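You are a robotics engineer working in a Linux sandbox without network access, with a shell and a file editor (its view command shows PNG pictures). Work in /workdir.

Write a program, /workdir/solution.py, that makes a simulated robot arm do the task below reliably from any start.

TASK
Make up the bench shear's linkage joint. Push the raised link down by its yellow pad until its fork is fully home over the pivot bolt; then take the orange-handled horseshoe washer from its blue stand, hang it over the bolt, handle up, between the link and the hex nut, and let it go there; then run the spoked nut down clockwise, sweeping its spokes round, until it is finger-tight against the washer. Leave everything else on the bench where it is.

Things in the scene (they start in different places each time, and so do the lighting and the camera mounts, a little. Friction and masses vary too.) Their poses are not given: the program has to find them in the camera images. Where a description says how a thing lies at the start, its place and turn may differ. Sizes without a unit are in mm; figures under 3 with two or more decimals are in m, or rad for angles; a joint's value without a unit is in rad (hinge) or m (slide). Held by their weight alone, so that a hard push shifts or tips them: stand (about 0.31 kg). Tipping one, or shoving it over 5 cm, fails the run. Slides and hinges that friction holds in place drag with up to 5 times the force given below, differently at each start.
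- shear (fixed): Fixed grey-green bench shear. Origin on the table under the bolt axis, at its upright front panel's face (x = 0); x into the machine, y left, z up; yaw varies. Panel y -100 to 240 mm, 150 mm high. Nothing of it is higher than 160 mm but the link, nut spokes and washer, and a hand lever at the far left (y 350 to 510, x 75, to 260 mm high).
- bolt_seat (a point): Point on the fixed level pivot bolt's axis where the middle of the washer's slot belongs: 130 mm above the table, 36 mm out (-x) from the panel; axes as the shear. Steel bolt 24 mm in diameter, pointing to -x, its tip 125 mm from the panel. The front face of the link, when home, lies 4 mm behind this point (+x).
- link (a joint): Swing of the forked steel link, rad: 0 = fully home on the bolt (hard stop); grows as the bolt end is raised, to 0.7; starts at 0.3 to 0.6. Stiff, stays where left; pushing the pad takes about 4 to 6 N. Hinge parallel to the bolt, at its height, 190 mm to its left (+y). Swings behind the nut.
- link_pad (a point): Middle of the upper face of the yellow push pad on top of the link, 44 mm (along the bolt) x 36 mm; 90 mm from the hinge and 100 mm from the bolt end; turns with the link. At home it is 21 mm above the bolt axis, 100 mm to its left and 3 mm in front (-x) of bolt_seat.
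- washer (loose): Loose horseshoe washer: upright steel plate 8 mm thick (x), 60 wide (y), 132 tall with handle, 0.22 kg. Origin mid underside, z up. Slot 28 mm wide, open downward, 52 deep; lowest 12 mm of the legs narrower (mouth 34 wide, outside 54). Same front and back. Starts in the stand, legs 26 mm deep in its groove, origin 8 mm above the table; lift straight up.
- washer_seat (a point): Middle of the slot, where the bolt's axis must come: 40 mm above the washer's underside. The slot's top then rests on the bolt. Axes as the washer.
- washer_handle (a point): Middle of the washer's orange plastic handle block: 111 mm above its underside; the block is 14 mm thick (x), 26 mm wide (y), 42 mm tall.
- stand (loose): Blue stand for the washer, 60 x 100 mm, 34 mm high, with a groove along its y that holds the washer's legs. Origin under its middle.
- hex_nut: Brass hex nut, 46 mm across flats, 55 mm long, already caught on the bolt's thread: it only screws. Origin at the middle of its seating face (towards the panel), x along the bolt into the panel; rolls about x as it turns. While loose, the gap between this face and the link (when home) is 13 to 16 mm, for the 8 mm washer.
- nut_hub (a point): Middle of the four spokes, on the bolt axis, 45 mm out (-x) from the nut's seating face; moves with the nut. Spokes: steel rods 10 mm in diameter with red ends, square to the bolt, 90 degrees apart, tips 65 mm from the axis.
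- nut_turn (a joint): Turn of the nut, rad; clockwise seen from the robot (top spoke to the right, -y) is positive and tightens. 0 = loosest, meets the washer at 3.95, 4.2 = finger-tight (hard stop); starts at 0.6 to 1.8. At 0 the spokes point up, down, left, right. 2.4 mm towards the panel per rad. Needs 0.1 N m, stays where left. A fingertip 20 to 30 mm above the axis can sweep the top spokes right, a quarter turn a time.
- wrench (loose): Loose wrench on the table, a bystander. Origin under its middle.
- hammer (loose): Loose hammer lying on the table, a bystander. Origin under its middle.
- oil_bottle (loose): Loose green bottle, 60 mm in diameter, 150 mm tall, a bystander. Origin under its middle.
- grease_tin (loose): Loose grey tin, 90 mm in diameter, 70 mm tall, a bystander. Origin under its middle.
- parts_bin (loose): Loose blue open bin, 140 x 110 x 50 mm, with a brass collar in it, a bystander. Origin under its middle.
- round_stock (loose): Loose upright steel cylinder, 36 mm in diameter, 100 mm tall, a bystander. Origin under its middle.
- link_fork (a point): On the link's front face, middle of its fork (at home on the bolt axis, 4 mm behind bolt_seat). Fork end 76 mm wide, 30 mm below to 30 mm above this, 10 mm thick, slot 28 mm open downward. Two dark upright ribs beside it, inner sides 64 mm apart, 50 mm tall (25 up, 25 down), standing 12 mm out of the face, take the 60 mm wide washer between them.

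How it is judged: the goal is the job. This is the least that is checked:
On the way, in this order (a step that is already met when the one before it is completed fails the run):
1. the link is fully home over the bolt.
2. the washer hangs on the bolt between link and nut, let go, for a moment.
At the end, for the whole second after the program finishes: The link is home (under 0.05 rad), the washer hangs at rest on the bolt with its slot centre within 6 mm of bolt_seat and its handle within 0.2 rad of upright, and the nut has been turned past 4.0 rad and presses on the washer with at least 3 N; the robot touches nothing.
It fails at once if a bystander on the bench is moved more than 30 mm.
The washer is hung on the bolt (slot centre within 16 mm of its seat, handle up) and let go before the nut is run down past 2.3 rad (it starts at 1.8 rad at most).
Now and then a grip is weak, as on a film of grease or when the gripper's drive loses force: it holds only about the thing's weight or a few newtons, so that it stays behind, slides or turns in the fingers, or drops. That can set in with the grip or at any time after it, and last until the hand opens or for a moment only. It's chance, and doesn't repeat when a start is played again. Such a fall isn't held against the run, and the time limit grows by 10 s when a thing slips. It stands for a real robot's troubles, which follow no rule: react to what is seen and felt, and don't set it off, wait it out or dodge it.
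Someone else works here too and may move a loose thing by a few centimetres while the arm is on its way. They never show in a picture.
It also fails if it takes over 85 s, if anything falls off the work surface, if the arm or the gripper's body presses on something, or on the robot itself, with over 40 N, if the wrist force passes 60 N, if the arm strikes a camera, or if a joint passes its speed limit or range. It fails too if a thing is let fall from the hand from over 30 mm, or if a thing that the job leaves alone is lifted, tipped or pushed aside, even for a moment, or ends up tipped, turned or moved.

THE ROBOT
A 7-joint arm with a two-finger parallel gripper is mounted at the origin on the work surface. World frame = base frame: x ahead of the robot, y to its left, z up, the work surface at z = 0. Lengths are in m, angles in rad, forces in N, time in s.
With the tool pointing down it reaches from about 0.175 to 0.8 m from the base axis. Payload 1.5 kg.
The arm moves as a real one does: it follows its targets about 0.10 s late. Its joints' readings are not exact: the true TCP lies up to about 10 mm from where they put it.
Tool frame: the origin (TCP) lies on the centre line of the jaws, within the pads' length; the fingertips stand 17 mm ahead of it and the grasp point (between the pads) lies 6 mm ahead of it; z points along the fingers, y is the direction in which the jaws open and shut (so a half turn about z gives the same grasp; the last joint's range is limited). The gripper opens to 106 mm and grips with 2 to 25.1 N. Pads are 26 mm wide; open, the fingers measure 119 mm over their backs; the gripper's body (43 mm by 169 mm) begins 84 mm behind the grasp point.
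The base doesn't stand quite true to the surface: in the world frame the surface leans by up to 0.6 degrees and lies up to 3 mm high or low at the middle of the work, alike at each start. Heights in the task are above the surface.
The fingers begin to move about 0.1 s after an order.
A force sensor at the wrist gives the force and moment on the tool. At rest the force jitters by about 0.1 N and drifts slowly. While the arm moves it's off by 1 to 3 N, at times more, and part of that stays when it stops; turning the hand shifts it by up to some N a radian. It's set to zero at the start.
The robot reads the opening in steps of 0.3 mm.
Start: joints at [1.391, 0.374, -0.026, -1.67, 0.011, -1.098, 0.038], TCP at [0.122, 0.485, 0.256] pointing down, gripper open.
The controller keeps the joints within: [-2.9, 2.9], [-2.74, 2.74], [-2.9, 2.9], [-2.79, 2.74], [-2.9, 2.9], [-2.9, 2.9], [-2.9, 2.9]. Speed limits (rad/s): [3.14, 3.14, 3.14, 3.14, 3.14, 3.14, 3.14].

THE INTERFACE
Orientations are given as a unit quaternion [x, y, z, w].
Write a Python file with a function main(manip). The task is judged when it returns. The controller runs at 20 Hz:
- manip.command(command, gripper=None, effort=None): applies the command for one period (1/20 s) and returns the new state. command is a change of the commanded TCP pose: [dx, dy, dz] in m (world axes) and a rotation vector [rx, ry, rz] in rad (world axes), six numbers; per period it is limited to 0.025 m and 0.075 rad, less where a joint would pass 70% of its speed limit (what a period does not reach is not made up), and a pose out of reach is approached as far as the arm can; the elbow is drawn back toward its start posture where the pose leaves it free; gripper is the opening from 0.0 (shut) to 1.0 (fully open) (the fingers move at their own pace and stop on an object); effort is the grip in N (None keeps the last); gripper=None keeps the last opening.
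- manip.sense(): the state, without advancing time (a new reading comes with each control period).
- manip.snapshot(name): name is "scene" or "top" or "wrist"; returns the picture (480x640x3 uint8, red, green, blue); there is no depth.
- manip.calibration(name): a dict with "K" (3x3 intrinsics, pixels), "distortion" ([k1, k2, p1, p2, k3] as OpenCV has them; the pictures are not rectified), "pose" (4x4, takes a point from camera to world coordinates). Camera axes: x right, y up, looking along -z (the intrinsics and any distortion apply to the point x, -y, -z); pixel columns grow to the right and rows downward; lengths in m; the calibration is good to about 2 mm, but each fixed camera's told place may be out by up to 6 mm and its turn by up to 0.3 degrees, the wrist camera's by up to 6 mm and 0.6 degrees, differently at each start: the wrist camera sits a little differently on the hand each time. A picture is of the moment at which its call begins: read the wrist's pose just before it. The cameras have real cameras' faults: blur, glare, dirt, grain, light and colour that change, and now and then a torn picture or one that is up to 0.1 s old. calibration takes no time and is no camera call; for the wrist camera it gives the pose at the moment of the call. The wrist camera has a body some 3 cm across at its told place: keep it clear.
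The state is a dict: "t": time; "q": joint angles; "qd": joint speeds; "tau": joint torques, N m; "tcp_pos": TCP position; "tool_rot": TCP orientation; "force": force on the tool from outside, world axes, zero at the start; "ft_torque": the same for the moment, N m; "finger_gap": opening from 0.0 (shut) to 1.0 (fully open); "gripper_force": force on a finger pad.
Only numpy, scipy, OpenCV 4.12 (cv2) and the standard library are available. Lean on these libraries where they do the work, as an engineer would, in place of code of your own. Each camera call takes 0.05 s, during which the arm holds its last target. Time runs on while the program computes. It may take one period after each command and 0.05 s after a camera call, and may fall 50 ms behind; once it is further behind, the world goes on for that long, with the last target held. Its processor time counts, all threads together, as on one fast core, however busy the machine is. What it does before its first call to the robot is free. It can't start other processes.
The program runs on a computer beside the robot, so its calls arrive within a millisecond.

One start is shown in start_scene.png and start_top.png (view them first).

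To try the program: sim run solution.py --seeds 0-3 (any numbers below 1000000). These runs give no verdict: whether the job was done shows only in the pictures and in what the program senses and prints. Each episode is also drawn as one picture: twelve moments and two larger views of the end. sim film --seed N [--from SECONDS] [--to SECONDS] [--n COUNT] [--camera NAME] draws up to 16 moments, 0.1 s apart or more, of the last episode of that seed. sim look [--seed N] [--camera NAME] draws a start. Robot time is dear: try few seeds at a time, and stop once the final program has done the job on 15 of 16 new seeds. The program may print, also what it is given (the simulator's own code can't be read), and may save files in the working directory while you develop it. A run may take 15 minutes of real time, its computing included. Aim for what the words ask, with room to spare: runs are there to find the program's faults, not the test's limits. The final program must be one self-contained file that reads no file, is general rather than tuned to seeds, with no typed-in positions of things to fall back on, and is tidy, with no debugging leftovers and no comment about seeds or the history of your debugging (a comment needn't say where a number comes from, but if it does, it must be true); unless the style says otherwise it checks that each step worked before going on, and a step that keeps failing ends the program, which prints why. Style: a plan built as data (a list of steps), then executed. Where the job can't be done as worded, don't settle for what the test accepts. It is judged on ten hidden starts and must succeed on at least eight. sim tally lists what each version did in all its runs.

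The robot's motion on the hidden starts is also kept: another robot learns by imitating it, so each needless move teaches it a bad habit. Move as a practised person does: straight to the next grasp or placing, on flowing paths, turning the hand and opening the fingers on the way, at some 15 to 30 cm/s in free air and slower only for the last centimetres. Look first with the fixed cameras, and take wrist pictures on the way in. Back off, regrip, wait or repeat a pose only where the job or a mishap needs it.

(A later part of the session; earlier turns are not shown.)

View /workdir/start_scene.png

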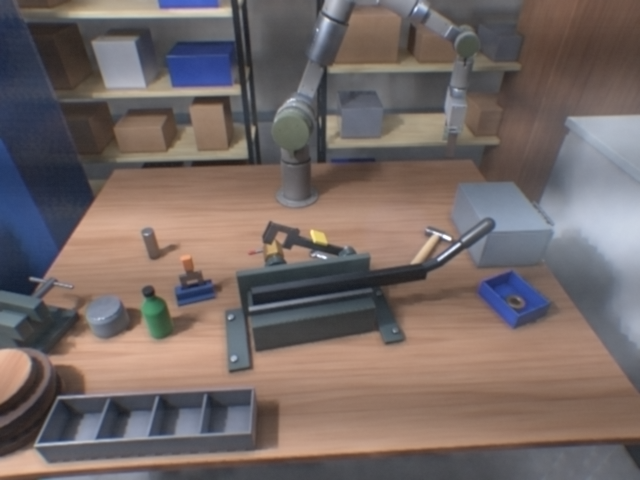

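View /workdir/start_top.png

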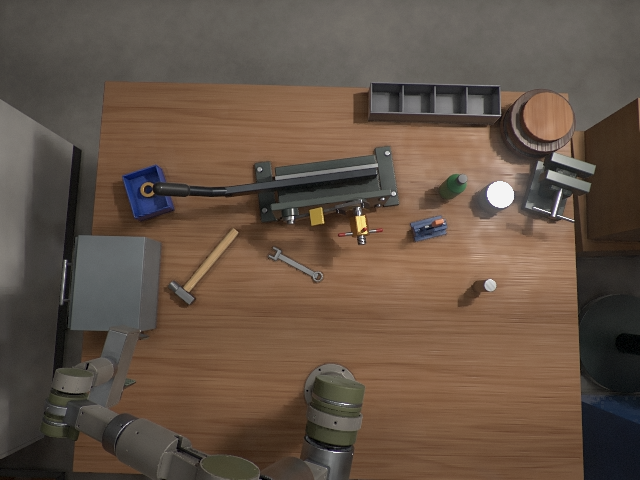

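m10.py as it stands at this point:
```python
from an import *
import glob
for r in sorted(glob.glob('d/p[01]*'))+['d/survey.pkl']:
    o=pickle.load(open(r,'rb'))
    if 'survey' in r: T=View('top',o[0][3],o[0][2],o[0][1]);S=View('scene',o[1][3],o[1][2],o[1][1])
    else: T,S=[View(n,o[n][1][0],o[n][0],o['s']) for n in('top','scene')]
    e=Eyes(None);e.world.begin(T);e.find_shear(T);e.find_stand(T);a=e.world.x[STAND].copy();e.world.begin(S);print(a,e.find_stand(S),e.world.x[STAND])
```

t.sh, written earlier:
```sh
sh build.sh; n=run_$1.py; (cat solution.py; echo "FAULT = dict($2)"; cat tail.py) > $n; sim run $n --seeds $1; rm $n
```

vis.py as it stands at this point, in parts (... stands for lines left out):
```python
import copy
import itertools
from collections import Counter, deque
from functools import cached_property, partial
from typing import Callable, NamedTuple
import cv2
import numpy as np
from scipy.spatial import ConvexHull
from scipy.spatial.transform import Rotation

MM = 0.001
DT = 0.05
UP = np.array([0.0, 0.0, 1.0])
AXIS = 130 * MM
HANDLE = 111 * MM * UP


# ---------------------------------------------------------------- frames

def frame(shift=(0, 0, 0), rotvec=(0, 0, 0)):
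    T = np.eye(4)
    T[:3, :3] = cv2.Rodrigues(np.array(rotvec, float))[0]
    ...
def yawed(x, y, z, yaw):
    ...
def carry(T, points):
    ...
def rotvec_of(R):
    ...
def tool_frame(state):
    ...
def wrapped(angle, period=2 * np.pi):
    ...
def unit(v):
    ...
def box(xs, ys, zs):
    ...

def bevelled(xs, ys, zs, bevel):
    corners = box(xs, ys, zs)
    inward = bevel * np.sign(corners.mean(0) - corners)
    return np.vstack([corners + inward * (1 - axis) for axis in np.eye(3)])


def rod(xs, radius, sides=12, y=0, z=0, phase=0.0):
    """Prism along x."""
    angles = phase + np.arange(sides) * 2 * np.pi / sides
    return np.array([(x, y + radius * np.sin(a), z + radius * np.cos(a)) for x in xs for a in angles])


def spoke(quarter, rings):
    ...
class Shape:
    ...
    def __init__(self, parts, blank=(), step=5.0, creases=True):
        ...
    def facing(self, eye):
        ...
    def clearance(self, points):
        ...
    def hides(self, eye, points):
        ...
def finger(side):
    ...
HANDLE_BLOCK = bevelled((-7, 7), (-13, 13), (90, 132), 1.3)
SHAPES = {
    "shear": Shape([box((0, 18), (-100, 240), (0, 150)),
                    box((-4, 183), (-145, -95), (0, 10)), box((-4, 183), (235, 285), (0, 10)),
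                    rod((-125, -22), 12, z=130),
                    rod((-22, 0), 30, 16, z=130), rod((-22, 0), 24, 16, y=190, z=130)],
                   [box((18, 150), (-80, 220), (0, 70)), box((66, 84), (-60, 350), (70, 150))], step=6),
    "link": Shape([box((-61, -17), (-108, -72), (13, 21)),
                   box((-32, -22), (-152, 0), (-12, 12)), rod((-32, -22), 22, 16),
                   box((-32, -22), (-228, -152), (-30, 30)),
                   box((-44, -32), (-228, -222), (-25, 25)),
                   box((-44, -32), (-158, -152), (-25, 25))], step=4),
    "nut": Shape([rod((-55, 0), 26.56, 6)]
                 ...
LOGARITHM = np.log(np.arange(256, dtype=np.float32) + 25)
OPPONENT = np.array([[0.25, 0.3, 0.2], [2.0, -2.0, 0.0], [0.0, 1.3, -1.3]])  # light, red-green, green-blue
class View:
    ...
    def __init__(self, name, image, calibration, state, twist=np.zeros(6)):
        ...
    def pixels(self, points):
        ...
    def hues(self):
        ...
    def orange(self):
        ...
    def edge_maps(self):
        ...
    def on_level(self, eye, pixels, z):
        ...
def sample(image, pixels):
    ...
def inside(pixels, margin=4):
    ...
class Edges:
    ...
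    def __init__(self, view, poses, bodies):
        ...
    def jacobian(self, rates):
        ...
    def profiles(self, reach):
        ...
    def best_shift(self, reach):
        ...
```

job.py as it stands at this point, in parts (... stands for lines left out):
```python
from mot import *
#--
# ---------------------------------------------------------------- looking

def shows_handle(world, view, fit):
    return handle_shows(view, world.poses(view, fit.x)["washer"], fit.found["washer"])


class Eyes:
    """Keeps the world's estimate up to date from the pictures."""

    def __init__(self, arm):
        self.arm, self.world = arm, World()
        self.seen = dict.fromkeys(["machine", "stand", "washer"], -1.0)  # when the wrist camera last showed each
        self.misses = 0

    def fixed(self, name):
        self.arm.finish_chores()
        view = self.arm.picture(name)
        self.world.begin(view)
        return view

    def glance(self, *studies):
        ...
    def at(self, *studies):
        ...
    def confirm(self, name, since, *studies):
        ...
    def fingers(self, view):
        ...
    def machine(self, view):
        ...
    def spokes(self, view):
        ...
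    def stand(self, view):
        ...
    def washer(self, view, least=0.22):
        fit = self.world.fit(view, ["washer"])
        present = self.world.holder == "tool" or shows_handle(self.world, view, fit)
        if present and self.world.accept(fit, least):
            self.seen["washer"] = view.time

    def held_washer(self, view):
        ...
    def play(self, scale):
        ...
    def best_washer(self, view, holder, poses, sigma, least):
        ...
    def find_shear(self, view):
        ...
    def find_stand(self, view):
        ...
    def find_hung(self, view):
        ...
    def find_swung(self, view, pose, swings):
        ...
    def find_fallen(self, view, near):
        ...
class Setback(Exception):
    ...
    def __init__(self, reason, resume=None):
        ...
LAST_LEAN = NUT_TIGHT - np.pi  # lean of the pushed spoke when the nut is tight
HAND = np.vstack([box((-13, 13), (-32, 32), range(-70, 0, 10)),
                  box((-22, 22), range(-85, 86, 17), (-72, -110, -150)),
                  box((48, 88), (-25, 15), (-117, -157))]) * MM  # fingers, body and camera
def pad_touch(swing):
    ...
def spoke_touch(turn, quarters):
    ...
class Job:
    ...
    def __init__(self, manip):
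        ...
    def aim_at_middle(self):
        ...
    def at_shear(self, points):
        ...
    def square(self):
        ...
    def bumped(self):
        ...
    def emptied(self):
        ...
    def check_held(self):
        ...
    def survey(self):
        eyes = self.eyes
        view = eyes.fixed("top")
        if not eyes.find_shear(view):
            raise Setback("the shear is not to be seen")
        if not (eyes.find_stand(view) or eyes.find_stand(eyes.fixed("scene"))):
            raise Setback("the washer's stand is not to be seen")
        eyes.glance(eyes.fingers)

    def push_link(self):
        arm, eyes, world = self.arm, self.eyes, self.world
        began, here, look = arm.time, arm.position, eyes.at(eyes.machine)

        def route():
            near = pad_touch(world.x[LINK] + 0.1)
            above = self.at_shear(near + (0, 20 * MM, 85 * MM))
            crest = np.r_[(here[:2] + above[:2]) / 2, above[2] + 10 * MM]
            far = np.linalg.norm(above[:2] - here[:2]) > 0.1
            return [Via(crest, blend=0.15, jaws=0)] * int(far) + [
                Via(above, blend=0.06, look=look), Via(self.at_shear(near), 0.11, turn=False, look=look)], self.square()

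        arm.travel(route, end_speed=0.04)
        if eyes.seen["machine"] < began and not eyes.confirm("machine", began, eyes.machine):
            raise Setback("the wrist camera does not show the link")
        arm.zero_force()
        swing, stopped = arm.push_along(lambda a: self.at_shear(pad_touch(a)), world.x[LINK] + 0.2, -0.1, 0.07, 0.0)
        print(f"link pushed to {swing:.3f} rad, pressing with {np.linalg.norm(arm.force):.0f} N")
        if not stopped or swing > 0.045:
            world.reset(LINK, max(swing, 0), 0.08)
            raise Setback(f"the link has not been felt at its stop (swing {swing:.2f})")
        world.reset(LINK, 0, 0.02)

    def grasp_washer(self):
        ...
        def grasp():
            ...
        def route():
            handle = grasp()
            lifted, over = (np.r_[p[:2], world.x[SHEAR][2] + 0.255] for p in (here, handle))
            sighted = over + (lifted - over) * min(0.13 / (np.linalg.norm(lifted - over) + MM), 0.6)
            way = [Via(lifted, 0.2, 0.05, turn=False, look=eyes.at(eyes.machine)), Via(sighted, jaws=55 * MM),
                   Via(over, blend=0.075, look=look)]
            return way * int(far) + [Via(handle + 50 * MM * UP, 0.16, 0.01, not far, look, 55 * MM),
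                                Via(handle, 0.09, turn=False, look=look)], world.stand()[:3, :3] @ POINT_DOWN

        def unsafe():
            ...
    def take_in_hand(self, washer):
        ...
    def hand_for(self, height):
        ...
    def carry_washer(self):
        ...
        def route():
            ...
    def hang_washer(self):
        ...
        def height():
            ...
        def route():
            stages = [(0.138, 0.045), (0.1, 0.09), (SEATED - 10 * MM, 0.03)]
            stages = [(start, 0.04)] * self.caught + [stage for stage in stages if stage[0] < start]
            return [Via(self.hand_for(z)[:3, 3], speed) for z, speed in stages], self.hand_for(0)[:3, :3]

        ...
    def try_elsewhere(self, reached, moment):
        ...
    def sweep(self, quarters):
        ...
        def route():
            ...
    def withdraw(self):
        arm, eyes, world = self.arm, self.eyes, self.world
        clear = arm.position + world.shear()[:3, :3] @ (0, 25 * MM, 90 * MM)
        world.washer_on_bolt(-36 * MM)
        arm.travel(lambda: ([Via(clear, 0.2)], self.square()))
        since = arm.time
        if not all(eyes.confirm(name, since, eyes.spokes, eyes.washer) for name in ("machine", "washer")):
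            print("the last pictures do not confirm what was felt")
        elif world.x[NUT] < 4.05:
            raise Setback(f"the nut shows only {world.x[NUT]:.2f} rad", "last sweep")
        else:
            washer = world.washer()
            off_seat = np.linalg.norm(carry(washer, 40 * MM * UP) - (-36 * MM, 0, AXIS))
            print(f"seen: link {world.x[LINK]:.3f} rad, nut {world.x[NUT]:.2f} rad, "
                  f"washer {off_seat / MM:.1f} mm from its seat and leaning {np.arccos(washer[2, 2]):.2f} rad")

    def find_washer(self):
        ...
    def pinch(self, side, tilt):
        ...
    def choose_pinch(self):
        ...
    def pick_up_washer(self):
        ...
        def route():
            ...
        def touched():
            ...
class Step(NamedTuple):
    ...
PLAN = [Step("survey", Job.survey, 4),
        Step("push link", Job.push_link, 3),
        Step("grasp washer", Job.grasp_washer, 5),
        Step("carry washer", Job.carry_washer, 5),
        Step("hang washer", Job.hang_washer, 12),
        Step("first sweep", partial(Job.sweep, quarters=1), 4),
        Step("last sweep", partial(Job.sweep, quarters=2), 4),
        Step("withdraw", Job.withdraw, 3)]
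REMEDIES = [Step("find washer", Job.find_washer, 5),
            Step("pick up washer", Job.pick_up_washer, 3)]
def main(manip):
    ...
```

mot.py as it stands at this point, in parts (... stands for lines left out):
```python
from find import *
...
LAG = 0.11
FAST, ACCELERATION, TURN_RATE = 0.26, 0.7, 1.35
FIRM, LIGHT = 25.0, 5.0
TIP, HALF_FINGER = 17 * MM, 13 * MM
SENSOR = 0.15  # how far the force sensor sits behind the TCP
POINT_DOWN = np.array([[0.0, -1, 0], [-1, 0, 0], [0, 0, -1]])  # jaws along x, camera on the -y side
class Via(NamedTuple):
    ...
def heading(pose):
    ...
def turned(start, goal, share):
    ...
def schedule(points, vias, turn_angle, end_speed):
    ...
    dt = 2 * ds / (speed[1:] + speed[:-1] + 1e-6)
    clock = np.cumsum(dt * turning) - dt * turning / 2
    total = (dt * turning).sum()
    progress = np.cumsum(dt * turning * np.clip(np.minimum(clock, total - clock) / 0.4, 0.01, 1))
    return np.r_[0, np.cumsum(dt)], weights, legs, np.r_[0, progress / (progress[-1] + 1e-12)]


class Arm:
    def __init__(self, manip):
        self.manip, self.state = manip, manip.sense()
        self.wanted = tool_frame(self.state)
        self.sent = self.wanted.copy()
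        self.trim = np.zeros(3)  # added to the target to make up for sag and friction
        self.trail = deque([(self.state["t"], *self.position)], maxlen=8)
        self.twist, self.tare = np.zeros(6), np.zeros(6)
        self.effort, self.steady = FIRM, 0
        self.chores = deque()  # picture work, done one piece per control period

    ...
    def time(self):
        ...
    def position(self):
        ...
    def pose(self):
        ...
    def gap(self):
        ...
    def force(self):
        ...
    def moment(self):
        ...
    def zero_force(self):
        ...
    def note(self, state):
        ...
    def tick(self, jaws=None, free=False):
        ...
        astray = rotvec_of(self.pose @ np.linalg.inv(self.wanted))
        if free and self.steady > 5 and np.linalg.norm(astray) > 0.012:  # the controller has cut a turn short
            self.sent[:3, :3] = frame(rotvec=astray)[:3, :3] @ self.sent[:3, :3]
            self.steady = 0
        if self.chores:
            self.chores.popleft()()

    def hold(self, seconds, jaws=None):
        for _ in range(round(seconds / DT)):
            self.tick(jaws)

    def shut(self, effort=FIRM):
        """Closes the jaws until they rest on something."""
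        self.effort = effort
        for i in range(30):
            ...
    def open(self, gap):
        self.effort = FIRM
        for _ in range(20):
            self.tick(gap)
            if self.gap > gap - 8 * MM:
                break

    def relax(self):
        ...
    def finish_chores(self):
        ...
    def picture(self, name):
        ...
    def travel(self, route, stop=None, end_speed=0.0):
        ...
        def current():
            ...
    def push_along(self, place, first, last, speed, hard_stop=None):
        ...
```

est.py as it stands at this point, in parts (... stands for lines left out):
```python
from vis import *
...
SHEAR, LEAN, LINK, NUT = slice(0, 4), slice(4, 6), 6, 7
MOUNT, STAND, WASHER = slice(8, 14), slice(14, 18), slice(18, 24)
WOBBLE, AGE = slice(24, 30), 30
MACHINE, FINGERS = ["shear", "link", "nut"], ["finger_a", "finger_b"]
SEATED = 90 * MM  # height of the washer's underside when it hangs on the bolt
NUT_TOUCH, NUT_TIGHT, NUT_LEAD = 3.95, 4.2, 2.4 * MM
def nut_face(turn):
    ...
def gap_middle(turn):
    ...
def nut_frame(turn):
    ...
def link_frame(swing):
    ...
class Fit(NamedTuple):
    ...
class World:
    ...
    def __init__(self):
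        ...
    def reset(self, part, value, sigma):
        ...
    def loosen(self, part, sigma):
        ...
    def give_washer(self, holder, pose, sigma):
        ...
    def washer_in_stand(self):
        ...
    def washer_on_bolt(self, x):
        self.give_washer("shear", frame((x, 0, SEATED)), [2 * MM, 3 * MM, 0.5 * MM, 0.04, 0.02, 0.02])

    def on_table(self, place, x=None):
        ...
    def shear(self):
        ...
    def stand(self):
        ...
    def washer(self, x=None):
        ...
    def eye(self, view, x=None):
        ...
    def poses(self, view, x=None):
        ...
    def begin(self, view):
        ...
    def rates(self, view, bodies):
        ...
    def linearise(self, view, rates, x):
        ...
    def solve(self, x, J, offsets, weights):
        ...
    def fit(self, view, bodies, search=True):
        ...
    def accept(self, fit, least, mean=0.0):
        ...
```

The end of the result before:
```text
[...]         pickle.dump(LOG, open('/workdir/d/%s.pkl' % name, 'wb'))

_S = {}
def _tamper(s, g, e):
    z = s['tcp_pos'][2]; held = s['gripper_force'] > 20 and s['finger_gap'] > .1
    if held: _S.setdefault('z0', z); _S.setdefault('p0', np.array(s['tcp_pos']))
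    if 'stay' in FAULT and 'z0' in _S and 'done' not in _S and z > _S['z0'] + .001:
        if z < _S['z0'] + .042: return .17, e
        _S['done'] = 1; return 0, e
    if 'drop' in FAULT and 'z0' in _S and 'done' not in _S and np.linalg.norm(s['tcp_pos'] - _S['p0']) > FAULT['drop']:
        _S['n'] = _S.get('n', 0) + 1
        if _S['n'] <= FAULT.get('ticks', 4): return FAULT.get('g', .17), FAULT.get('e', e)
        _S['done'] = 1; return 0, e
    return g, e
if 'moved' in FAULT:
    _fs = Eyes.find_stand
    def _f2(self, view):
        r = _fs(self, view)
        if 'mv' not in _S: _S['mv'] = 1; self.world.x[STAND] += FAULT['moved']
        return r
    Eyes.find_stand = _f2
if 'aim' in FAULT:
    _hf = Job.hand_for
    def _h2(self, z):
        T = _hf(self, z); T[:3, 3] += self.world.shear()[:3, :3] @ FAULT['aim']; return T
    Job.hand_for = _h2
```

```bash
cd /workdir && python3 - <<'E'
import re
def sub(f,a,b,n=1):
    s=open(f).read(); assert a in s,(f,a); s=s.replace(a,b) if n==0 else s.replace(a,b,n); open(f,'w').write(s)
sub('vis.py','def rod(xs, radius, sides=12, y=0, z=0, phase=0.0):','def rod(xs, radius, sides=12, y=0, z=0):')
sub('vis.py','angles = phase + np.arange(sides)','angles = np.arange(sides)')
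sub('job.py','''def shows_handle(world, view, fit):
    return handle_shows(view, world.poses(view, fit.x)["washer"], fit.found["washer"])
''','''def fit_has_handle(world, view, fit):
    return handle_shows(view, world.poses(view, fit.x)["washer"], fit.found["washer"])
''')
sub('job.py','shows_handle(','fit_has_handle(',0)
sub('job.py','''    def fixed(self, name):
''','''    def look(self, name):
        """Takes a picture to be studied at once."""
''')
sub('job.py','eyes.fixed(','eyes.look(',0)
sub('mot.py','''class Arm:
''','''class Arm:
    """The arm and gripper: timed routes in free air, force-watched pushes in contact."""

''')
sub('mot.py','''        self.effort, self.steady = FIRM, 0
''','''        self.effort = FIRM
        self.steady = 0  # periods since the hand was last told to turn
''')
sub('mot.py','''    def hold(self, seconds, jaws=None):
        for _ in range(round(seconds / DT)):
            self.tick(jaws)''','''    def hold(self, seconds):
        for _ in range(round(seconds / DT)):
            self.tick()''')
sub('job.py','''        began, here, look = arm.time, arm.position, eyes.at(eyes.machine)

        def route():
            near = pad_touch(world.x[LINK] + 0.1)
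            above = self.at_shear(near + (0, 20 * MM, 85 * MM))
            crest = np.r_[(here[:2] + above[:2]) / 2, above[2] + 10 * MM]
            far = np.linalg.norm(above[:2] - here[:2]) > 0.1
            return [Via(crest, blend=0.15, jaws=0)] * int(far) + [
                Via(above, blend=0.06, look=look), Via(self.at_shear(near), 0.11, turn=False, look=look)], self.square()
''','''        began, here, look = arm.time, arm.position, eyes.at(eyes.machine)
        far = np.linalg.norm((self.at_shear(pad_touch(world.x[LINK])) - here)[:2]) > 0.12

        def route():
            near = pad_touch(world.x[LINK] + 0.1)
            above = self.at_shear(near + (0, 20 * MM, 85 * MM))
            crest = np.r_[(here[:2] + above[:2]) / 2, above[2] + 10 * MM]
            way = [Via(crest, blend=0.15, jaws=0)] if far else []
            return way + [Via(above, blend=0.06, look=look, jaws=0),
                          Via(self.at_shear(near), 0.11, turn=False, look=look)], self.square()
''')
sub('job.py','''                   Via(over, blend=0.075, look=look)]
            return way * int(far) + [Via(handle + 50 * MM * UP, 0.16, 0.01, not far, look, 55 * MM),
                                Via(handle, 0.09, turn=False, look=look)], world.stand()[:3, :3] @ POINT_DOWN
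''','''                   Via(over, blend=0.075, look=look)] if far else []
            return way + [Via(handle + 50 * MM * UP, 0.16, 0.01, not far, look, 55 * MM),
                          Via(handle, 0.09, turn=False, look=look)], world.stand()[:3, :3] @ POINT_DOWN
''')
sub('job.py','''            stages = [(start, 0.04)] * self.caught + [stage for stage in stages if stage[0] < start]
''','''            stages = [(start, 0.04)] * self.caught + [stage for stage in stages[:2] if stage[0] < start] + stages[2:]
''')
E
grep -n "hold(" *.py | grep -v -e solution -e '^run' | head; sh t.sh 0 ""; sh t.sh 88 ""; sh t.sh 34 ""
```

```text
job.py:39:            self.arm.hold(0.1)
job.py:447:            arm.hold(0.15)
mot.py:147:    def hold(self, seconds):
seed 0: ran (20.17 s, 0.07 s of it while the program computed)
  peaks (forces smoothed over 0.04 s; joint_speed as a share of its limit): {'wrist_N': 21.92, 'joint_speed': 0.48}
  printed:
    LOG r9852189
      0.0 s  survey
      0.1 s  push link
    link pushed to -0.019 rad, pressing with 20 N
      5.3 s  grasp washer
      8.4 s  carry washer
     10.8 s  hang washer
     12.9 s  first sweep
    nut swept to 2.64 rad, pressing with 2 N
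     15.1 s  last sweep
    nut swept to 4.29 rad, pressing with 21 N
     17.8 s  withdraw
    seen: link -0.002 rad, nut 4.16 rad, washer 5.0 mm from its seat and leaning 0.00 rad
    done
seed 0 drawn, picture: /workdir/pics/film_24_0.png
1 run
seed 88: ran (23.02 s, 0.23 s of it while the program computed)
  peaks (forces smoothed over 0.04 s; joint_speed as a share of its limit): {'wrist_N': 18.6, 'joint_speed': 0.32}
  printed:
    LOG r9919916
      0.0 s  survey
      0.3 s  push link
    link pushed to 0.005 rad, pressing with 20 N
      5.0 s  grasp washer
      9.6 s  carry washer
     13.1 s  hang washer
     15.0 s  first sweep
    nut swept to 2.64 rad, pressing with 3 N
     18.1 s  last sweep
    nut swept to 4.17 rad, pressing with 17 N
     20.7 s  withdraw
    seen: link -0.001 rad, nut 4.22 rad, washer 1.5 mm from its seat and leaning 0.03 rad
    done
seed 88 drawn, picture: /workdir/pics/film_25_88.png
1 run
seed 34: ran (22.12 s, 0.12 s of it while the program computed)
  peaks (forces smoothed over 0.04 s; joint_speed as a share of its limit): {'wrist_N': 23.38, 'joint_speed': 0.31}
  printed:
    LOG r9996522
      0.0 s  survey
      0.2 s  push link
    link pushed to -0.027 rad, pressing with 20 N
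      5.7 s  grasp washer
      9.5 s  carry washer
     12.3 s  hang washer
     14.3 s  first sweep
    nut swept to 2.64 rad, pressing with 2 N
     16.9 s  last sweep
    nut swept to 4.30 rad, pressing with 22 N
     19.8 s  withdraw
    seen: link -0.011 rad, nut 4.16 rad, washer 7.4 mm from its seat and leaning 0.01 rad
    done
seed 34 drawn, picture: /workdir/pics/film_26_34.png
1 run
```

```bash
cd /workdir && python3 an.py r9996522 | tail -22; cp z.png z34.png; python3 an.py r9996522 t 12.2 22 3; cat an.py
```

View /workdir/pics/film_26_34.png

```text
7 7.83 stand:0.53 washe:0.30 cpu56 v0.29 age0.002 [ 609.9 -362.6   -0.2 -583.8] [ 0.1 -0.4  0.  -0.2  5.3 -0.2]
8 8.18 stand:0.55 washe:0.59 cpu40 v0.16 age-0.000 [ 610.4 -362.4   -0.9 -582.9] [ 0.4 -0.5 -0.  -0.2  7.4  1.2]
9 8.53 stand:0.56 washe:0.65 cpu44 v0.12 age0.005 [ 610.9 -362.1   -1.5 -584.1] [ 0.6 -0.6 -0.  -0.1  8.7  2.6]
10 8.88 stand:0.57 washe:0.64 cpu36 v0.10 age0.005 [ 611.1 -362.    -1.9 -585.3] [ 0.7 -0.5 -0.  -0.1 10.4  3.7]
11 9.07 finge:0.41 finge:0.74 cpu32 v0.04 age-0.000 [ 1.8 -4.9  1.1 -2.8 -3.8 -4.2]
12 9.88 washe:0.58 cpu24 v0.16 age-0.000 [ 611.  -362.3   -1.7 -586.2] [ 0.3  0.1 -0.3  1.   0.4  0.2]
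13 11.47 shear:0.46 link:0.52 nut:0.35 cpu76 v0.26 age0.036 [ 555.9  -27.6   -1.7 -674.2   -5.4   10.8] [-0.009  1.255]
13 11.47 washe:0.58 cpu32 v0.26 age0.036 [ 611.1 -362.3   -1.6 -586.5] [ 0.4  0.3 -0.3  1.5  1.3  0.2]
14 11.82 shear:0.46 link:0.52 nut:0.46 cpu74 v0.13 age-0.005 [ 555.8  -29.3   -1.6 -674.9   -3.7   10.9] [-0.008  1.255]
14 11.82 washe:0.47 cpu28 v0.13 age-0.005 [ 611.1 -362.3   -1.6 -586.3] [ 0.4  0.4 -0.4  1.8  2.6 -0.1]
15 12.18 shear:0.54 link:0.51 nut:0.48 cpu84 v0.07 age-0.012 [ 556.   -30.    -1.  -674.7   -2.8   10.3] [-0.008  1.253]
15 12.18 washe:0.56 cpu24 v0.07 age-0.012 [ 611.1 -362.3   -1.6 -586.2] [ 0.5  0.6 -0.4  1.7  3.6 -0.6]
16 14.03 washe:0.62 cpu34 v0.02 age-0.000 [ 611.1 -362.3   -1.6 -586.2] [ 0.5  0.6 -0.4  1.4  4.3 -0.8]
17 14.68 washe:0.53 cpu38 v0.17 age-0.018 [ 611.1 -362.3   -1.6 -586.2] [ 0.2 -1.9 -0.   0.2 -2.4  0.6]
18 15.28 shear:0.33 link:0.43 nut:0.34 cpu64 v0.16 age-0.003 [ 555.8  -29.8    0.4 -675.6   -1.7    9.5] [-0.009  1.253]
18 15.28 washe:0.27 cpu39 v0.16 age-0.005 [ 611.1 -362.2   -1.6 -585.8] [ 0.3 -4.9 -0.  40.1  2.7  8.9]
19 15.62 shear:0.42 link:0.57 nut:0.51 cpu74 v0.10 age-0.004 [ 556.3  -29.5    0.5 -675.7   -0.6    8.4] [-0.01   1.252]
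19 15.62 washe:0.45 cpu40 v0.10 age-0.004 [ 611.1 -362.1   -1.6 -586. ] [ 0.2 -4.9 -0.1 61.4  2.8  6.6]
20 17.82 shear:0.37 link:0.48 nut:0.46 cpu80 v0.12 age-0.003 [ 556.2  -29.6    0.4 -675.4   -0.8    8.6] [-0.011  2.604]
20 17.82 washe:0.37 cpu30 v0.12 age-0.003 [ 611.1 -362.2   -1.6 -586. ] [ 0.1 -4.9 -0.1 63.4  1.5  5.5]
21 20.68 shear:0.51 link:0.59 nut:0.47 cpu44 v0.02 age-0.004 [ 556.1  -29.7    0.4 -675.4   -1.1    8.6] [-0.011  4.167]
21 20.68 washe:0.38 cpu45 v0.02 age-0.005 [ 611.2 -362.1   -1.6 -586. ] [ -0.8  -6.5  -0.1 -12.    1.3  -9.9]
12.38 [-39.9   0.7 279.4] [ 0.5  0.3 -2.6] [ 0.04 -0.01  0.01] gap 13.8 gf 25.0
12.53 [-39.7   0.4 274.1] [ 0.3  0.4 -2.2] [ 0.   -0.02  0.01] gap 13.8 gf 25.0
12.68 [-40.    0.4 267.2] [-0.1  0.3 -2.7] [-0.    0.02  0.01] gap 13.8 gf 25.0
12.82 [-39.9   0.3 260.5] [ 0.3  0.3 -2.8] [0.01 0.   0.  ] gap 13.8 gf 25.0
12.97 [-39.9   0.1 253.8] [ 0.2  0.6 -2.8] [0.01 0.02 0.01] gap 13.8 gf 25.0
13.12 [-39.6  -0.2 247.4] [ 0.1  0.2 -2.4] [0.   0.02 0.01] gap 13.8 gf 25.0
13.28 [-39.4  -0.1 237.2] [ 0.6  0.4 -2.4] [ 0.01 -0.    0.01] gap 13.8 gf 25.0
13.43 [-39.8  -0.5 223.6] [-0.   0.2 -2.9] [-0.    0.01  0.01] gap 13.8 gf 25.0
13.57 [-39.8  -0.6 211.2] [ 0.6  0.5 -2.9] [ 0.01 -0.    0.01] gap 13.8 gf 25.0
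13.72 [-39.4  -0.5 205.5] [ 0.2  0.4 -2.7] [ 0.01 -0.01  0.01] gap 13.8 gf 25.0
13.88 [-39.4  -0.4 201. ] [ 0.2  0.6 -2.8] [0.01 0.01 0.03] gap 13.8 gf 25.0
14.03 [-39.5  -0.5 196.4] [-1.2 -0.1  2.4] [-0.05  0.31  0.01] gap 13.8 gf 25.0
14.22 [-39.   -0.3 196.4] [0.1 0.5 2.3] [0.05 0.09 0.02] gap 13.8 gf 25.0
14.38 [-39.7  -0.9 196.3] [ 0.4  0.7 -0. ] [ 0.02 -0.    0.01] gap 28.3 gf 0.0
14.53 [-40.3  -1.2 200.4] [ 0.1  0.7 -0.8] [ 0.02 -0.    0.02] gap 29.8 gf 0.0
14.68 [-40.   -1.2 220.2] [ 0.   1.1 -0.8] [0.02 0.01 0.01] gap 29.8 gf 0.0
14.88 [-41.6   0.2 249.7] [ 0.3 -0.2  0.3] [-0.05  0.    0.  ] gap 29.8 gf 0.0
15.03 [-50.9  10.3 255.9] [ 0.4  0.2 -0.1] [-0.02 -0.    0.01] gap 16.0 gf 0.0
15.18 [-70.   28.7 250.9] [-0.   0.4 -0.2] [0.02 0.03 0.01] gap 0.9 gf 0.0
15.38 [-89.6  46.8 237. ] [-0.5  1.4 -0.5] [0.04 0.09 0.02] gap 0.6 gf 0.0
15.53 [-91.6  48.6 221.8] [-0.5  1.2 -0.9] [0.02 0.03 0.02] gap 0.6 gf 0.0
15.72 [-91.9  47.1 199.8] [-0.1  0.5 -0.7] [0.   0.02 0.01] gap 0.6 gf 0.0
15.88 [-92.3  44.  192.5] [-0.   0.6  0. ] [0.01 0.01 0.01] gap 0.6 gf 0.0
16.02 [-91.7  38.3 192.2] [ 0.2  0.7 -0.5] [0.03 0.02 0.  ] gap 0.6 gf 0.0
16.18 [-91.3  27.9 195.3] [-1.7  3.6  3.5] [ 0.58  0.38 -0.01] gap 0.6 gf 1.7
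16.32 [-90.2  11.  195.7] [-2.1  3.1  2.7] [ 0.48  0.44 -0.02] gap 0.6 gf 1.8
16.48 [-89.   -5.  191.9] [-1.2  3.1  2.2] [ 0.4   0.32 -0.01] gap 0.6 gf 1.5
16.62 [-88.3 -18.3 184.4] [-0.6  1.9  2.7] [0.28 0.18 0.  ] gap 0.6 gf 1.3
16.77 [-88.  -24.7 178.6] [0.2 1.8 1.5] [0.24 0.02 0.01] gap 0.6 gf 1.2
16.93 [-88.3 -27.2 174.7] [-0.4  1.4  2.2] [0.03 0.09 0.04] gap 0.6 gf 0.9
17.07 [-89.6 -28.6 174.5] [ 0.1  0.5 -0.3] [0.01 0.   0.02] gap 0.6 gf 0.0
17.23 [-88.9 -26.4 189. ] [ 0.2  0.2 -0.6] [ 0.01 -0.01  0.01] gap 0.6 gf 0.0
17.38 [-87.5 -19.6 211.7] [ 0.6 -0.  -0. ] [-0.   -0.    0.01] gap 0.6 gf 0.0
17.52 [-87.5  -2.6 223. ] [-0.1 -0.1  0. ] [-0.03  0.01  0.01] gap 0.6 gf 0.0
17.68 [-88.1  25.7 223.6] [ 0.7  0.1 -0.7] [0.01 0.02 0.01] gap 0.6 gf 0.0
17.82 [-88.4  48.8 220.2] [0.2 0.7 0.1] [0.06 0.02 0.01] gap 0.6 gf 0.0
18.02 [-86.7  59.1 203.8] [ 1.   0.5 -0. ] [ 0.04 -0.05  0.  ] gap 0.6 gf 0.0
18.18 [-88.9  57.7 188.4] [ 0.1  0.7 -0.5] [0.04 0.   0.01] gap 0.6 gf 0.0
18.32 [-88.2  52.3 186.8] [ 0.5  0.7 -0.4] [ 0.03 -0.01  0.01] gap 0.6 gf 0.0
18.48 [-88.1  44.1 190.3] [-0.5  3.5  0.1] [0.48 0.13 0.  ] gap 0.6 gf 1.2
18.62 [-87.5  30.2 195.4] [-2.5  4.3  4.1] [ 0.66  0.49 -0.03] gap 0.6 gf 2.0
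18.77 [-85.8  12.  194.7] [-1.4  3.3  2.9] [ 0.5   0.31 -0.01] gap 0.6 gf 1.7
18.93 [-85.   -3.3 191.8] [0.1 3.1 0.8] [0.48 0.08 0.02] gap 0.6 gf 1.4
19.07 [-84.6 -16.2 185.4] [1.9 3.6 0.4] [ 0.54 -0.16  0.04] gap 0.6 gf 1.3
19.23 [-84.5 -22.7 180.3] [1.5 3.7 2.5] [ 0.65 -0.21  0.03] gap 0.6 gf 2.1
19.38 [-84.4 -25.  177.4] [1.3 3.7 5.7] [ 0.55 -0.22  0.04] gap 0.6 gf 3.2
19.52 [-84.5 -27.1 174.4] [0.7 3.3 8.2] [ 0.45 -0.11  0.01] gap 0.6 gf 4.6
19.68 [-84.3 -28.7 171.8] [-1.1  3.  14.6] [ 0.38  0.27 -0.  ] gap 0.6 gf 6.9
19.82 [-84.3 -29.1 170.7] [-4.   3.  24.1] [ 0.33  0.84 -0.03] gap 0.6 gf 10.5
19.98 [-85.7 -29.9 174.3] [ 1.   1.7 -0.5] [ 0.14 -0.09  0.03] gap 0.6 gf 0.3
20.12 [-85.7 -27.1 191.7] [ 0.7  0.5 -0.4] [ 0.02 -0.    0.02] gap 0.6 gf 0.0
20.27 [-85.3 -19.  219.8] [-0.   0.  -0.3] [0.01 0.   0.02] gap 0.6 gf 0.0
20.43 [-85.2 -11.5 245.7] [-0.8  0.9  0.3] [-0.    0.04  0.01] gap 0.6 gf 0.0
20.57 [-84.6  -6.5 258.2] [0.2 0.6 0.1] [0.01 0.03 0.01] gap 0.6 gf 0.0
20.77 [-84.5  -4.3 260.7] [ 0.3  0.1 -0. ] [-0.01  0.01  0.01] gap 0.6 gf 0.0
import sys
from dev import *
from job import *
def load(n):
    L=pickle.load(open(f'd/{n}.pkl','rb'));L['v']=[(n,s,c,im if im.ndim==3 else cv2.imdecode(im,1)) for n,s,c,im in L['v']];return L
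def world(f,x='x'):
    w=World();w.x=f[x].copy();w.P=f['P0'].copy();w.holder=f['holder'];w.washer_base=f['base'];return w
def view(L,f):
    n,s,c,im=L['v'][f['k']];return View(n,im,c,s,f['twist'])
def table(L):
    for f in L['f']:
        x=f['x'];print(f['k'],'%.2f'%L['v'][f['k']][1]['t'],' '.join(f'{k[:5]}:{v:.2f}' for k,v in f['found'].items()),'cpu%.0f'%(f['cpu']*1e3),'v%.2f'%np.linalg.norm(f['twist'][:3]),'age%.3f'%x[30],end=' ')
        b=f['bodies'][0]
        print(*((x[:6]*1e3).round(1),x[6:8].round(3)) if b=='shear' else ((x[8:14]*1e3).round(1),) if b[0]=='f' else ((x[14:18]*1e3).round(1),(x[18:24]*1e3).round(1)))
def sheet(L,ks=None,n=4,s=1,out='z.png'):
    I={}
    for f in L['f']:
        if ks is not None and f['k'] not in ks: continue
        v=view(L,f);im=draw(v,Edges(v,world(f).poses(v),f['bodies']),s,img=I.get(f['k']) if v.name=='wrist' else None);I[f['k']]=im
        cv2.putText(im,f"{f['k']} t={L['v'][f['k']][1]['t']:.2f}",(5,20),0,.7,(0,255,0),2)
    I=list(I.values());I+=[I[0]*0]*(-len(I)%n)
    cv2.imwrite(out,np.vstack([np.hstack(I[i:i+n]) for i in range(0,len(I),n)]))
def trace(L,a,b,step=1):
    S=np.linalg.inv(world([f for f in L['f'] if f['bodies'][0]=='shear' and (f['k']==0 or L['v'][f['k']][1]['t']<b)][-1]).shear())
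    for s in L['s'][::step]:
        if a<=s['t']<=b: print('%.2f'%s['t'],(carry(S,s['tcp_pos'])*1e3).round(1),(S[:3,:3]@s['force']).round(1),(S[:3,:3]@s['ft_torque']).round(2),'gap %.1f'%(s['finger_gap']*106),'gf %.1f'%s['gripper_force'])
if __name__=='__main__':
    L=load(sys.argv[1])
    if len(sys.argv)==2: table(L);sheet(L,n=5)
    elif sys.argv[2]=='t': trace(L,*map(float,sys.argv[3:5]),*map(int,sys.argv[5:]))
    else: sheet(L,list(map(int,sys.argv[2:])),2,2)
```

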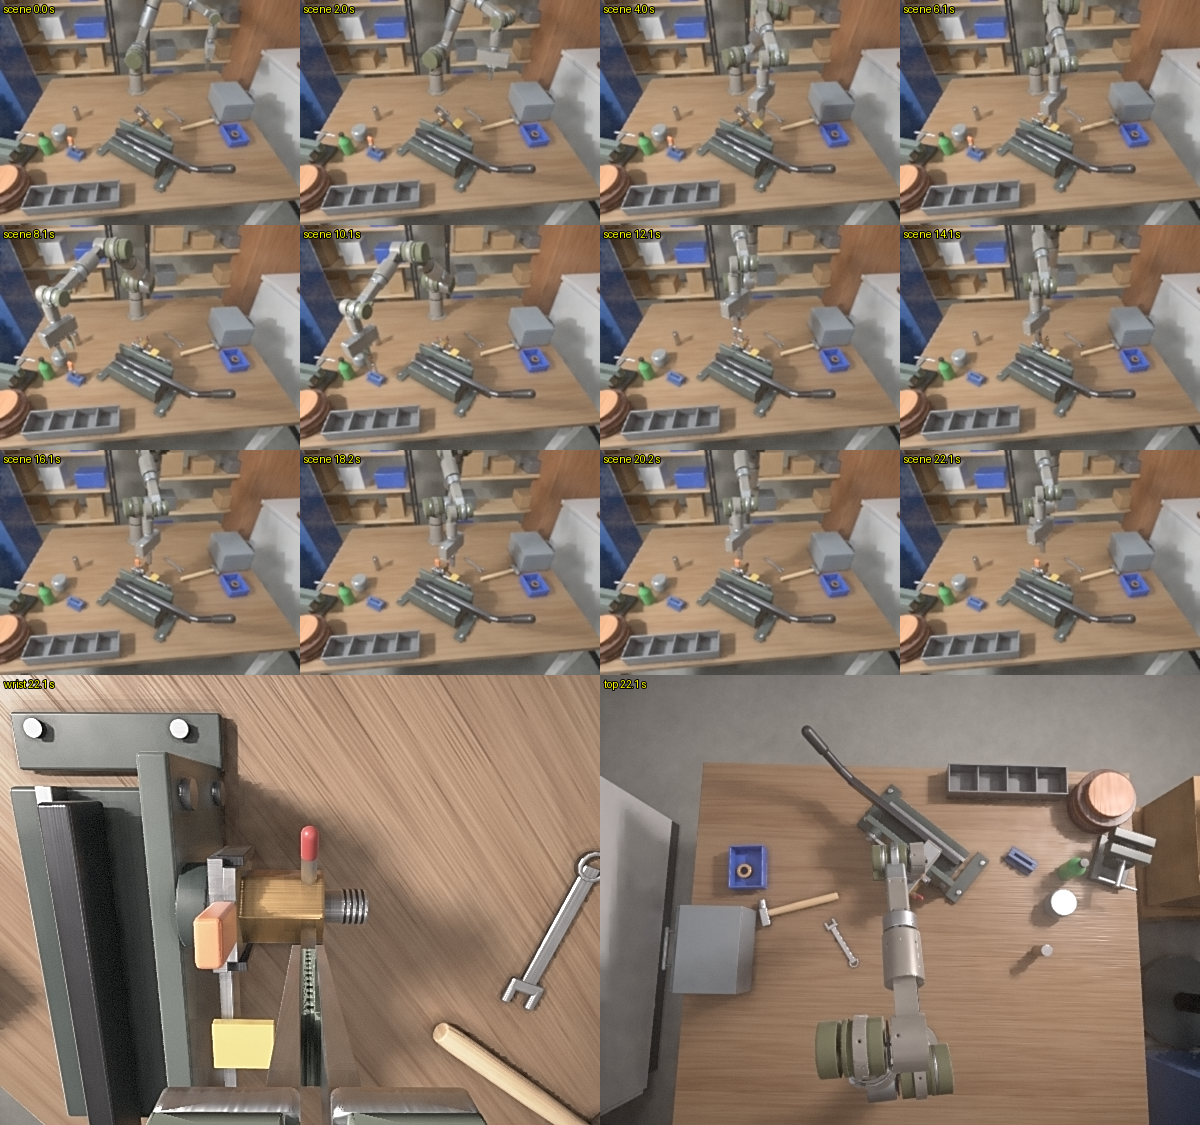

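```bash
cd /workdir && python3 an.py r9996522 19 21; python3 an.py r9852189 | tail -8;python3 an.py r9852189 t 12.6 14.4 2; python3 an.py r9996522 19 21
```

View /workdir/z.png

```text
18 14.12 shear:0.35 link:0.44 nut:0.39 cpu68 v0.11 age0.000 [ 577.   -69.2    0.5 -358.3   -5.6    7.4] [-0.001  1.691]
18 14.12 washe:0.45 cpu40 v0.11 age0.001 [ 406.2 -145.9   -1.5  275.9] [ 1.  -2.4 -0.1 18.8  2.7 -0.6]
19 15.97 shear:0.39 link:0.40 nut:0.36 cpu72 v0.12 age0.003 [ 577.2  -69.2    0.4 -358.2   -5.5    7.2] [-0.002  2.477]
19 15.97 shear:0.37 link:0.43 nut:0.51 cpu68 v0.12 age-0.001 [ 577.1  -69.2    0.4 -358.2   -5.4    7.1] [-0.002  2.637]
19 15.97 shear:0.37 link:0.43 nut:0.51 cpu72 v0.12 age-0.001 [ 577.1  -69.2    0.4 -358.2   -5.4    7.1] [-0.002  2.637]
19 15.97 washe:0.42 cpu22 v0.12 age-0.001 [ 406.2 -145.9   -1.5  276. ] [ 0.9 -2.6 -0.1 20.9  2.8 -1.4]
20 18.73 shear:0.42 link:0.50 nut:0.48 cpu64 v0.02 age0.010 [ 577.3  -68.9    0.4 -358.1   -5.6    6.8] [-0.002  4.164]
20 18.73 washe:0.34 cpu27 v0.02 age0.009 [ 406.2 -145.9   -1.5  276. ] [-0.2 -4.9 -0.  -1.4  3.6 -4.8]
12.72 [-37.5   0.6 195.5] [-0.5 -4.   6.7] [-0.07  0.2  -0.04] gap 13.8 gf 25.0
12.82 [-38.6   0.4 195. ] [ 0.2 -4.4 -0.3] [-0.14 -0.   -0.03] gap 18.7 gf 0.0
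12.93 [-38.5   0.6 195.3] [ 0.8 -4.5  0. ] [-0.14 -0.03 -0.05] gap 28.3 gf 0.0
13.03 [-39.6   0.3 196.5] [ 0.7 -4.9 -0.8] [-0.14  0.   -0.04] gap 29.8 gf 0.0
13.12 [-39.4   0.3 204.2] [ 0.2 -4.5 -0.3] [-0.15 -0.01 -0.03] gap 29.8 gf 0.0
13.22 [-39.1   0.4 219.2] [ 0.4 -4.8 -0.8] [-0.15 -0.02 -0.05] gap 29.8 gf 0.0
13.38 [-38.5   0.5 244. ] [ 0.8 -3.8 -0.2] [-0.12 -0.04 -0.04] gap 29.8 gf 0.0
13.47 [-43.4   1.9 252.4] [-0.1 -4.8  0.6] [-0.15 -0.   -0.05] gap 25.0 gf 0.0
13.57 [-52.1   7.2 254.9] [ 1.  -4.9  0. ] [-0.17 -0.04 -0.04] gap 6.6 gf 0.0
13.68 [-67.1  14.5 250.9] [ 0.5 -4.2  0.1] [-0.15  0.   -0.05] gap 0.9 gf 0.0
13.78 [-79.9  21.5 245.8] [-0.1 -4.3  1.1] [-0.11  0.03 -0.05] gap 0.6 gf 0.0
13.93 [-88.3  25.2 232.8] [ 0.3 -4.8  0.7] [-0.13 -0.01 -0.04] gap 0.6 gf 0.0
14.03 [-89.6  24.4 221.2] [-0.2 -4.8 -0.3] [-0.14 -0.01 -0.03] gap 0.6 gf 0.0
14.12 [-90.3  23.6 209.2] [ 0.2 -4.2  0. ] [-0.14 -0.   -0.04] gap 0.6 gf 0.0
14.28 [-91.4  22.3 196.5] [ 0.2 -4.  -0.5] [-0.11  0.02 -0.04] gap 0.6 gf 0.0
14.38 [-90.4  16.7 195.4] [ 0.6 -5.2  0.2] [-0.19 -0.01 -0.05] gap 0.6 gf 0.0
```

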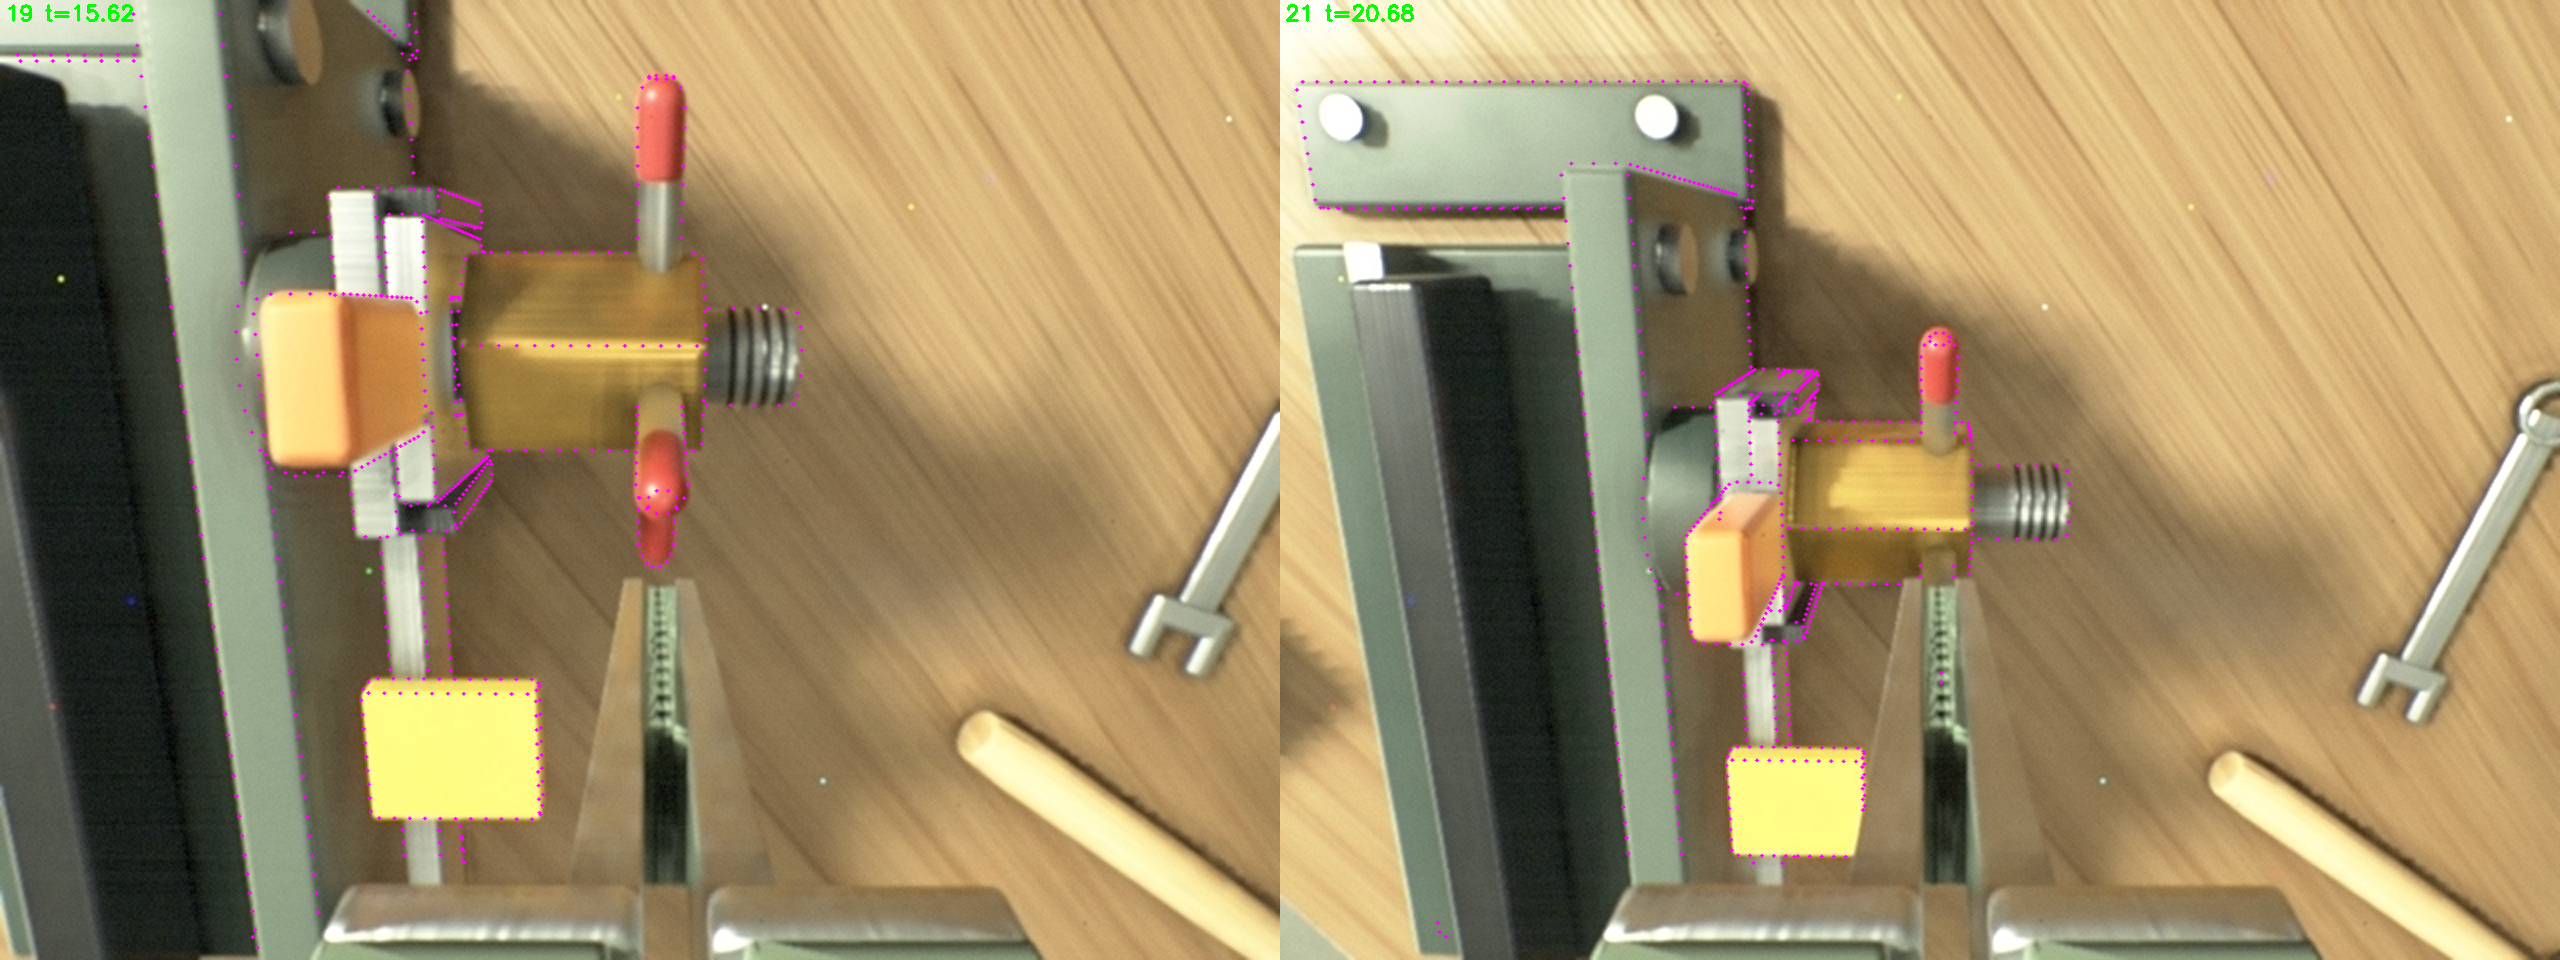

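```bash
cd /workdir && python3 - <<'E'
def sub(f,a,b):
    s=open(f).read(); assert a in s,(f,a); open(f,'w').write(s.replace(a,b,1))
sub('est.py','''        self.give_washer("shear", frame((x, 0, SEATED)), [2 * MM, 3 * MM, 0.5 * MM, 0.04, 0.02, 0.02])
''','''        """The slot has little play on the bolt: the handle moves mostly by leaning about it."""
        self.give_washer("shear", frame((x, 0, SEATED)), [2 * MM, 1.2 * MM, 0.5 * MM, 0.04, 0.02, 0.02])
        lever = np.eye(6)
        lever[:3, 3:] = np.cross(HANDLE - SLOT, np.eye(3))
        self.P[WASHER, WASHER] = lever @ self.P[WASHER, WASHER] @ lever.T
''')
sub('vis.py','HANDLE = 111 * MM * UP\n','HANDLE, SLOT = 111 * MM * UP, 40 * MM * UP  # in the washer\'s frame\n')
sub('job.py','carry(washer, 40 * MM * UP)','carry(washer, SLOT)')
E
cat > m10.py <<'E'
from an import *
for n in sys.argv[1:]:
    L=load(n); f=[f for f in L['f'] if f['bodies']==['washer']][-1]
    w=world(f,'x0'); v=view(L,f); w.washer_on_bolt(-.036)
    if n==sys.argv[1]: print(w.P[19,21], w.P[18,22])
    r=w.fit(v,['washer']); W=w.washer(r.x)
    print(n,f['found'],r.found,(carry(W,SLOT)-(-.036,0,.13)).round(4),r.x[21:24].round(3))
E
python3 m10.py r9996522 r9852189 r9919916
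```

```text
-0.00011360000000000002 2.8400000000000006e-05
r9996522 {'washer': np.float64(0.3808932920405055)} {'washer': np.float64(0.530648006257845)} [-0.0008 -0.0006  0.0001] [ 0.068 -0.001  0.   ]
r9852189 {'washer': np.float64(0.3428441802435316)} {'washer': np.float64(0.46220911758700794)} [-0.0003 -0.0006  0.0001] [ 0.053  0.001 -0.003]
r9919916 {'washer': np.float64(0.426399263116276)} {'washer': np.float64(0.4319898171920296)} [ 0.0006 -0.0004  0.0001] [0.05  0.001 0.003]
```

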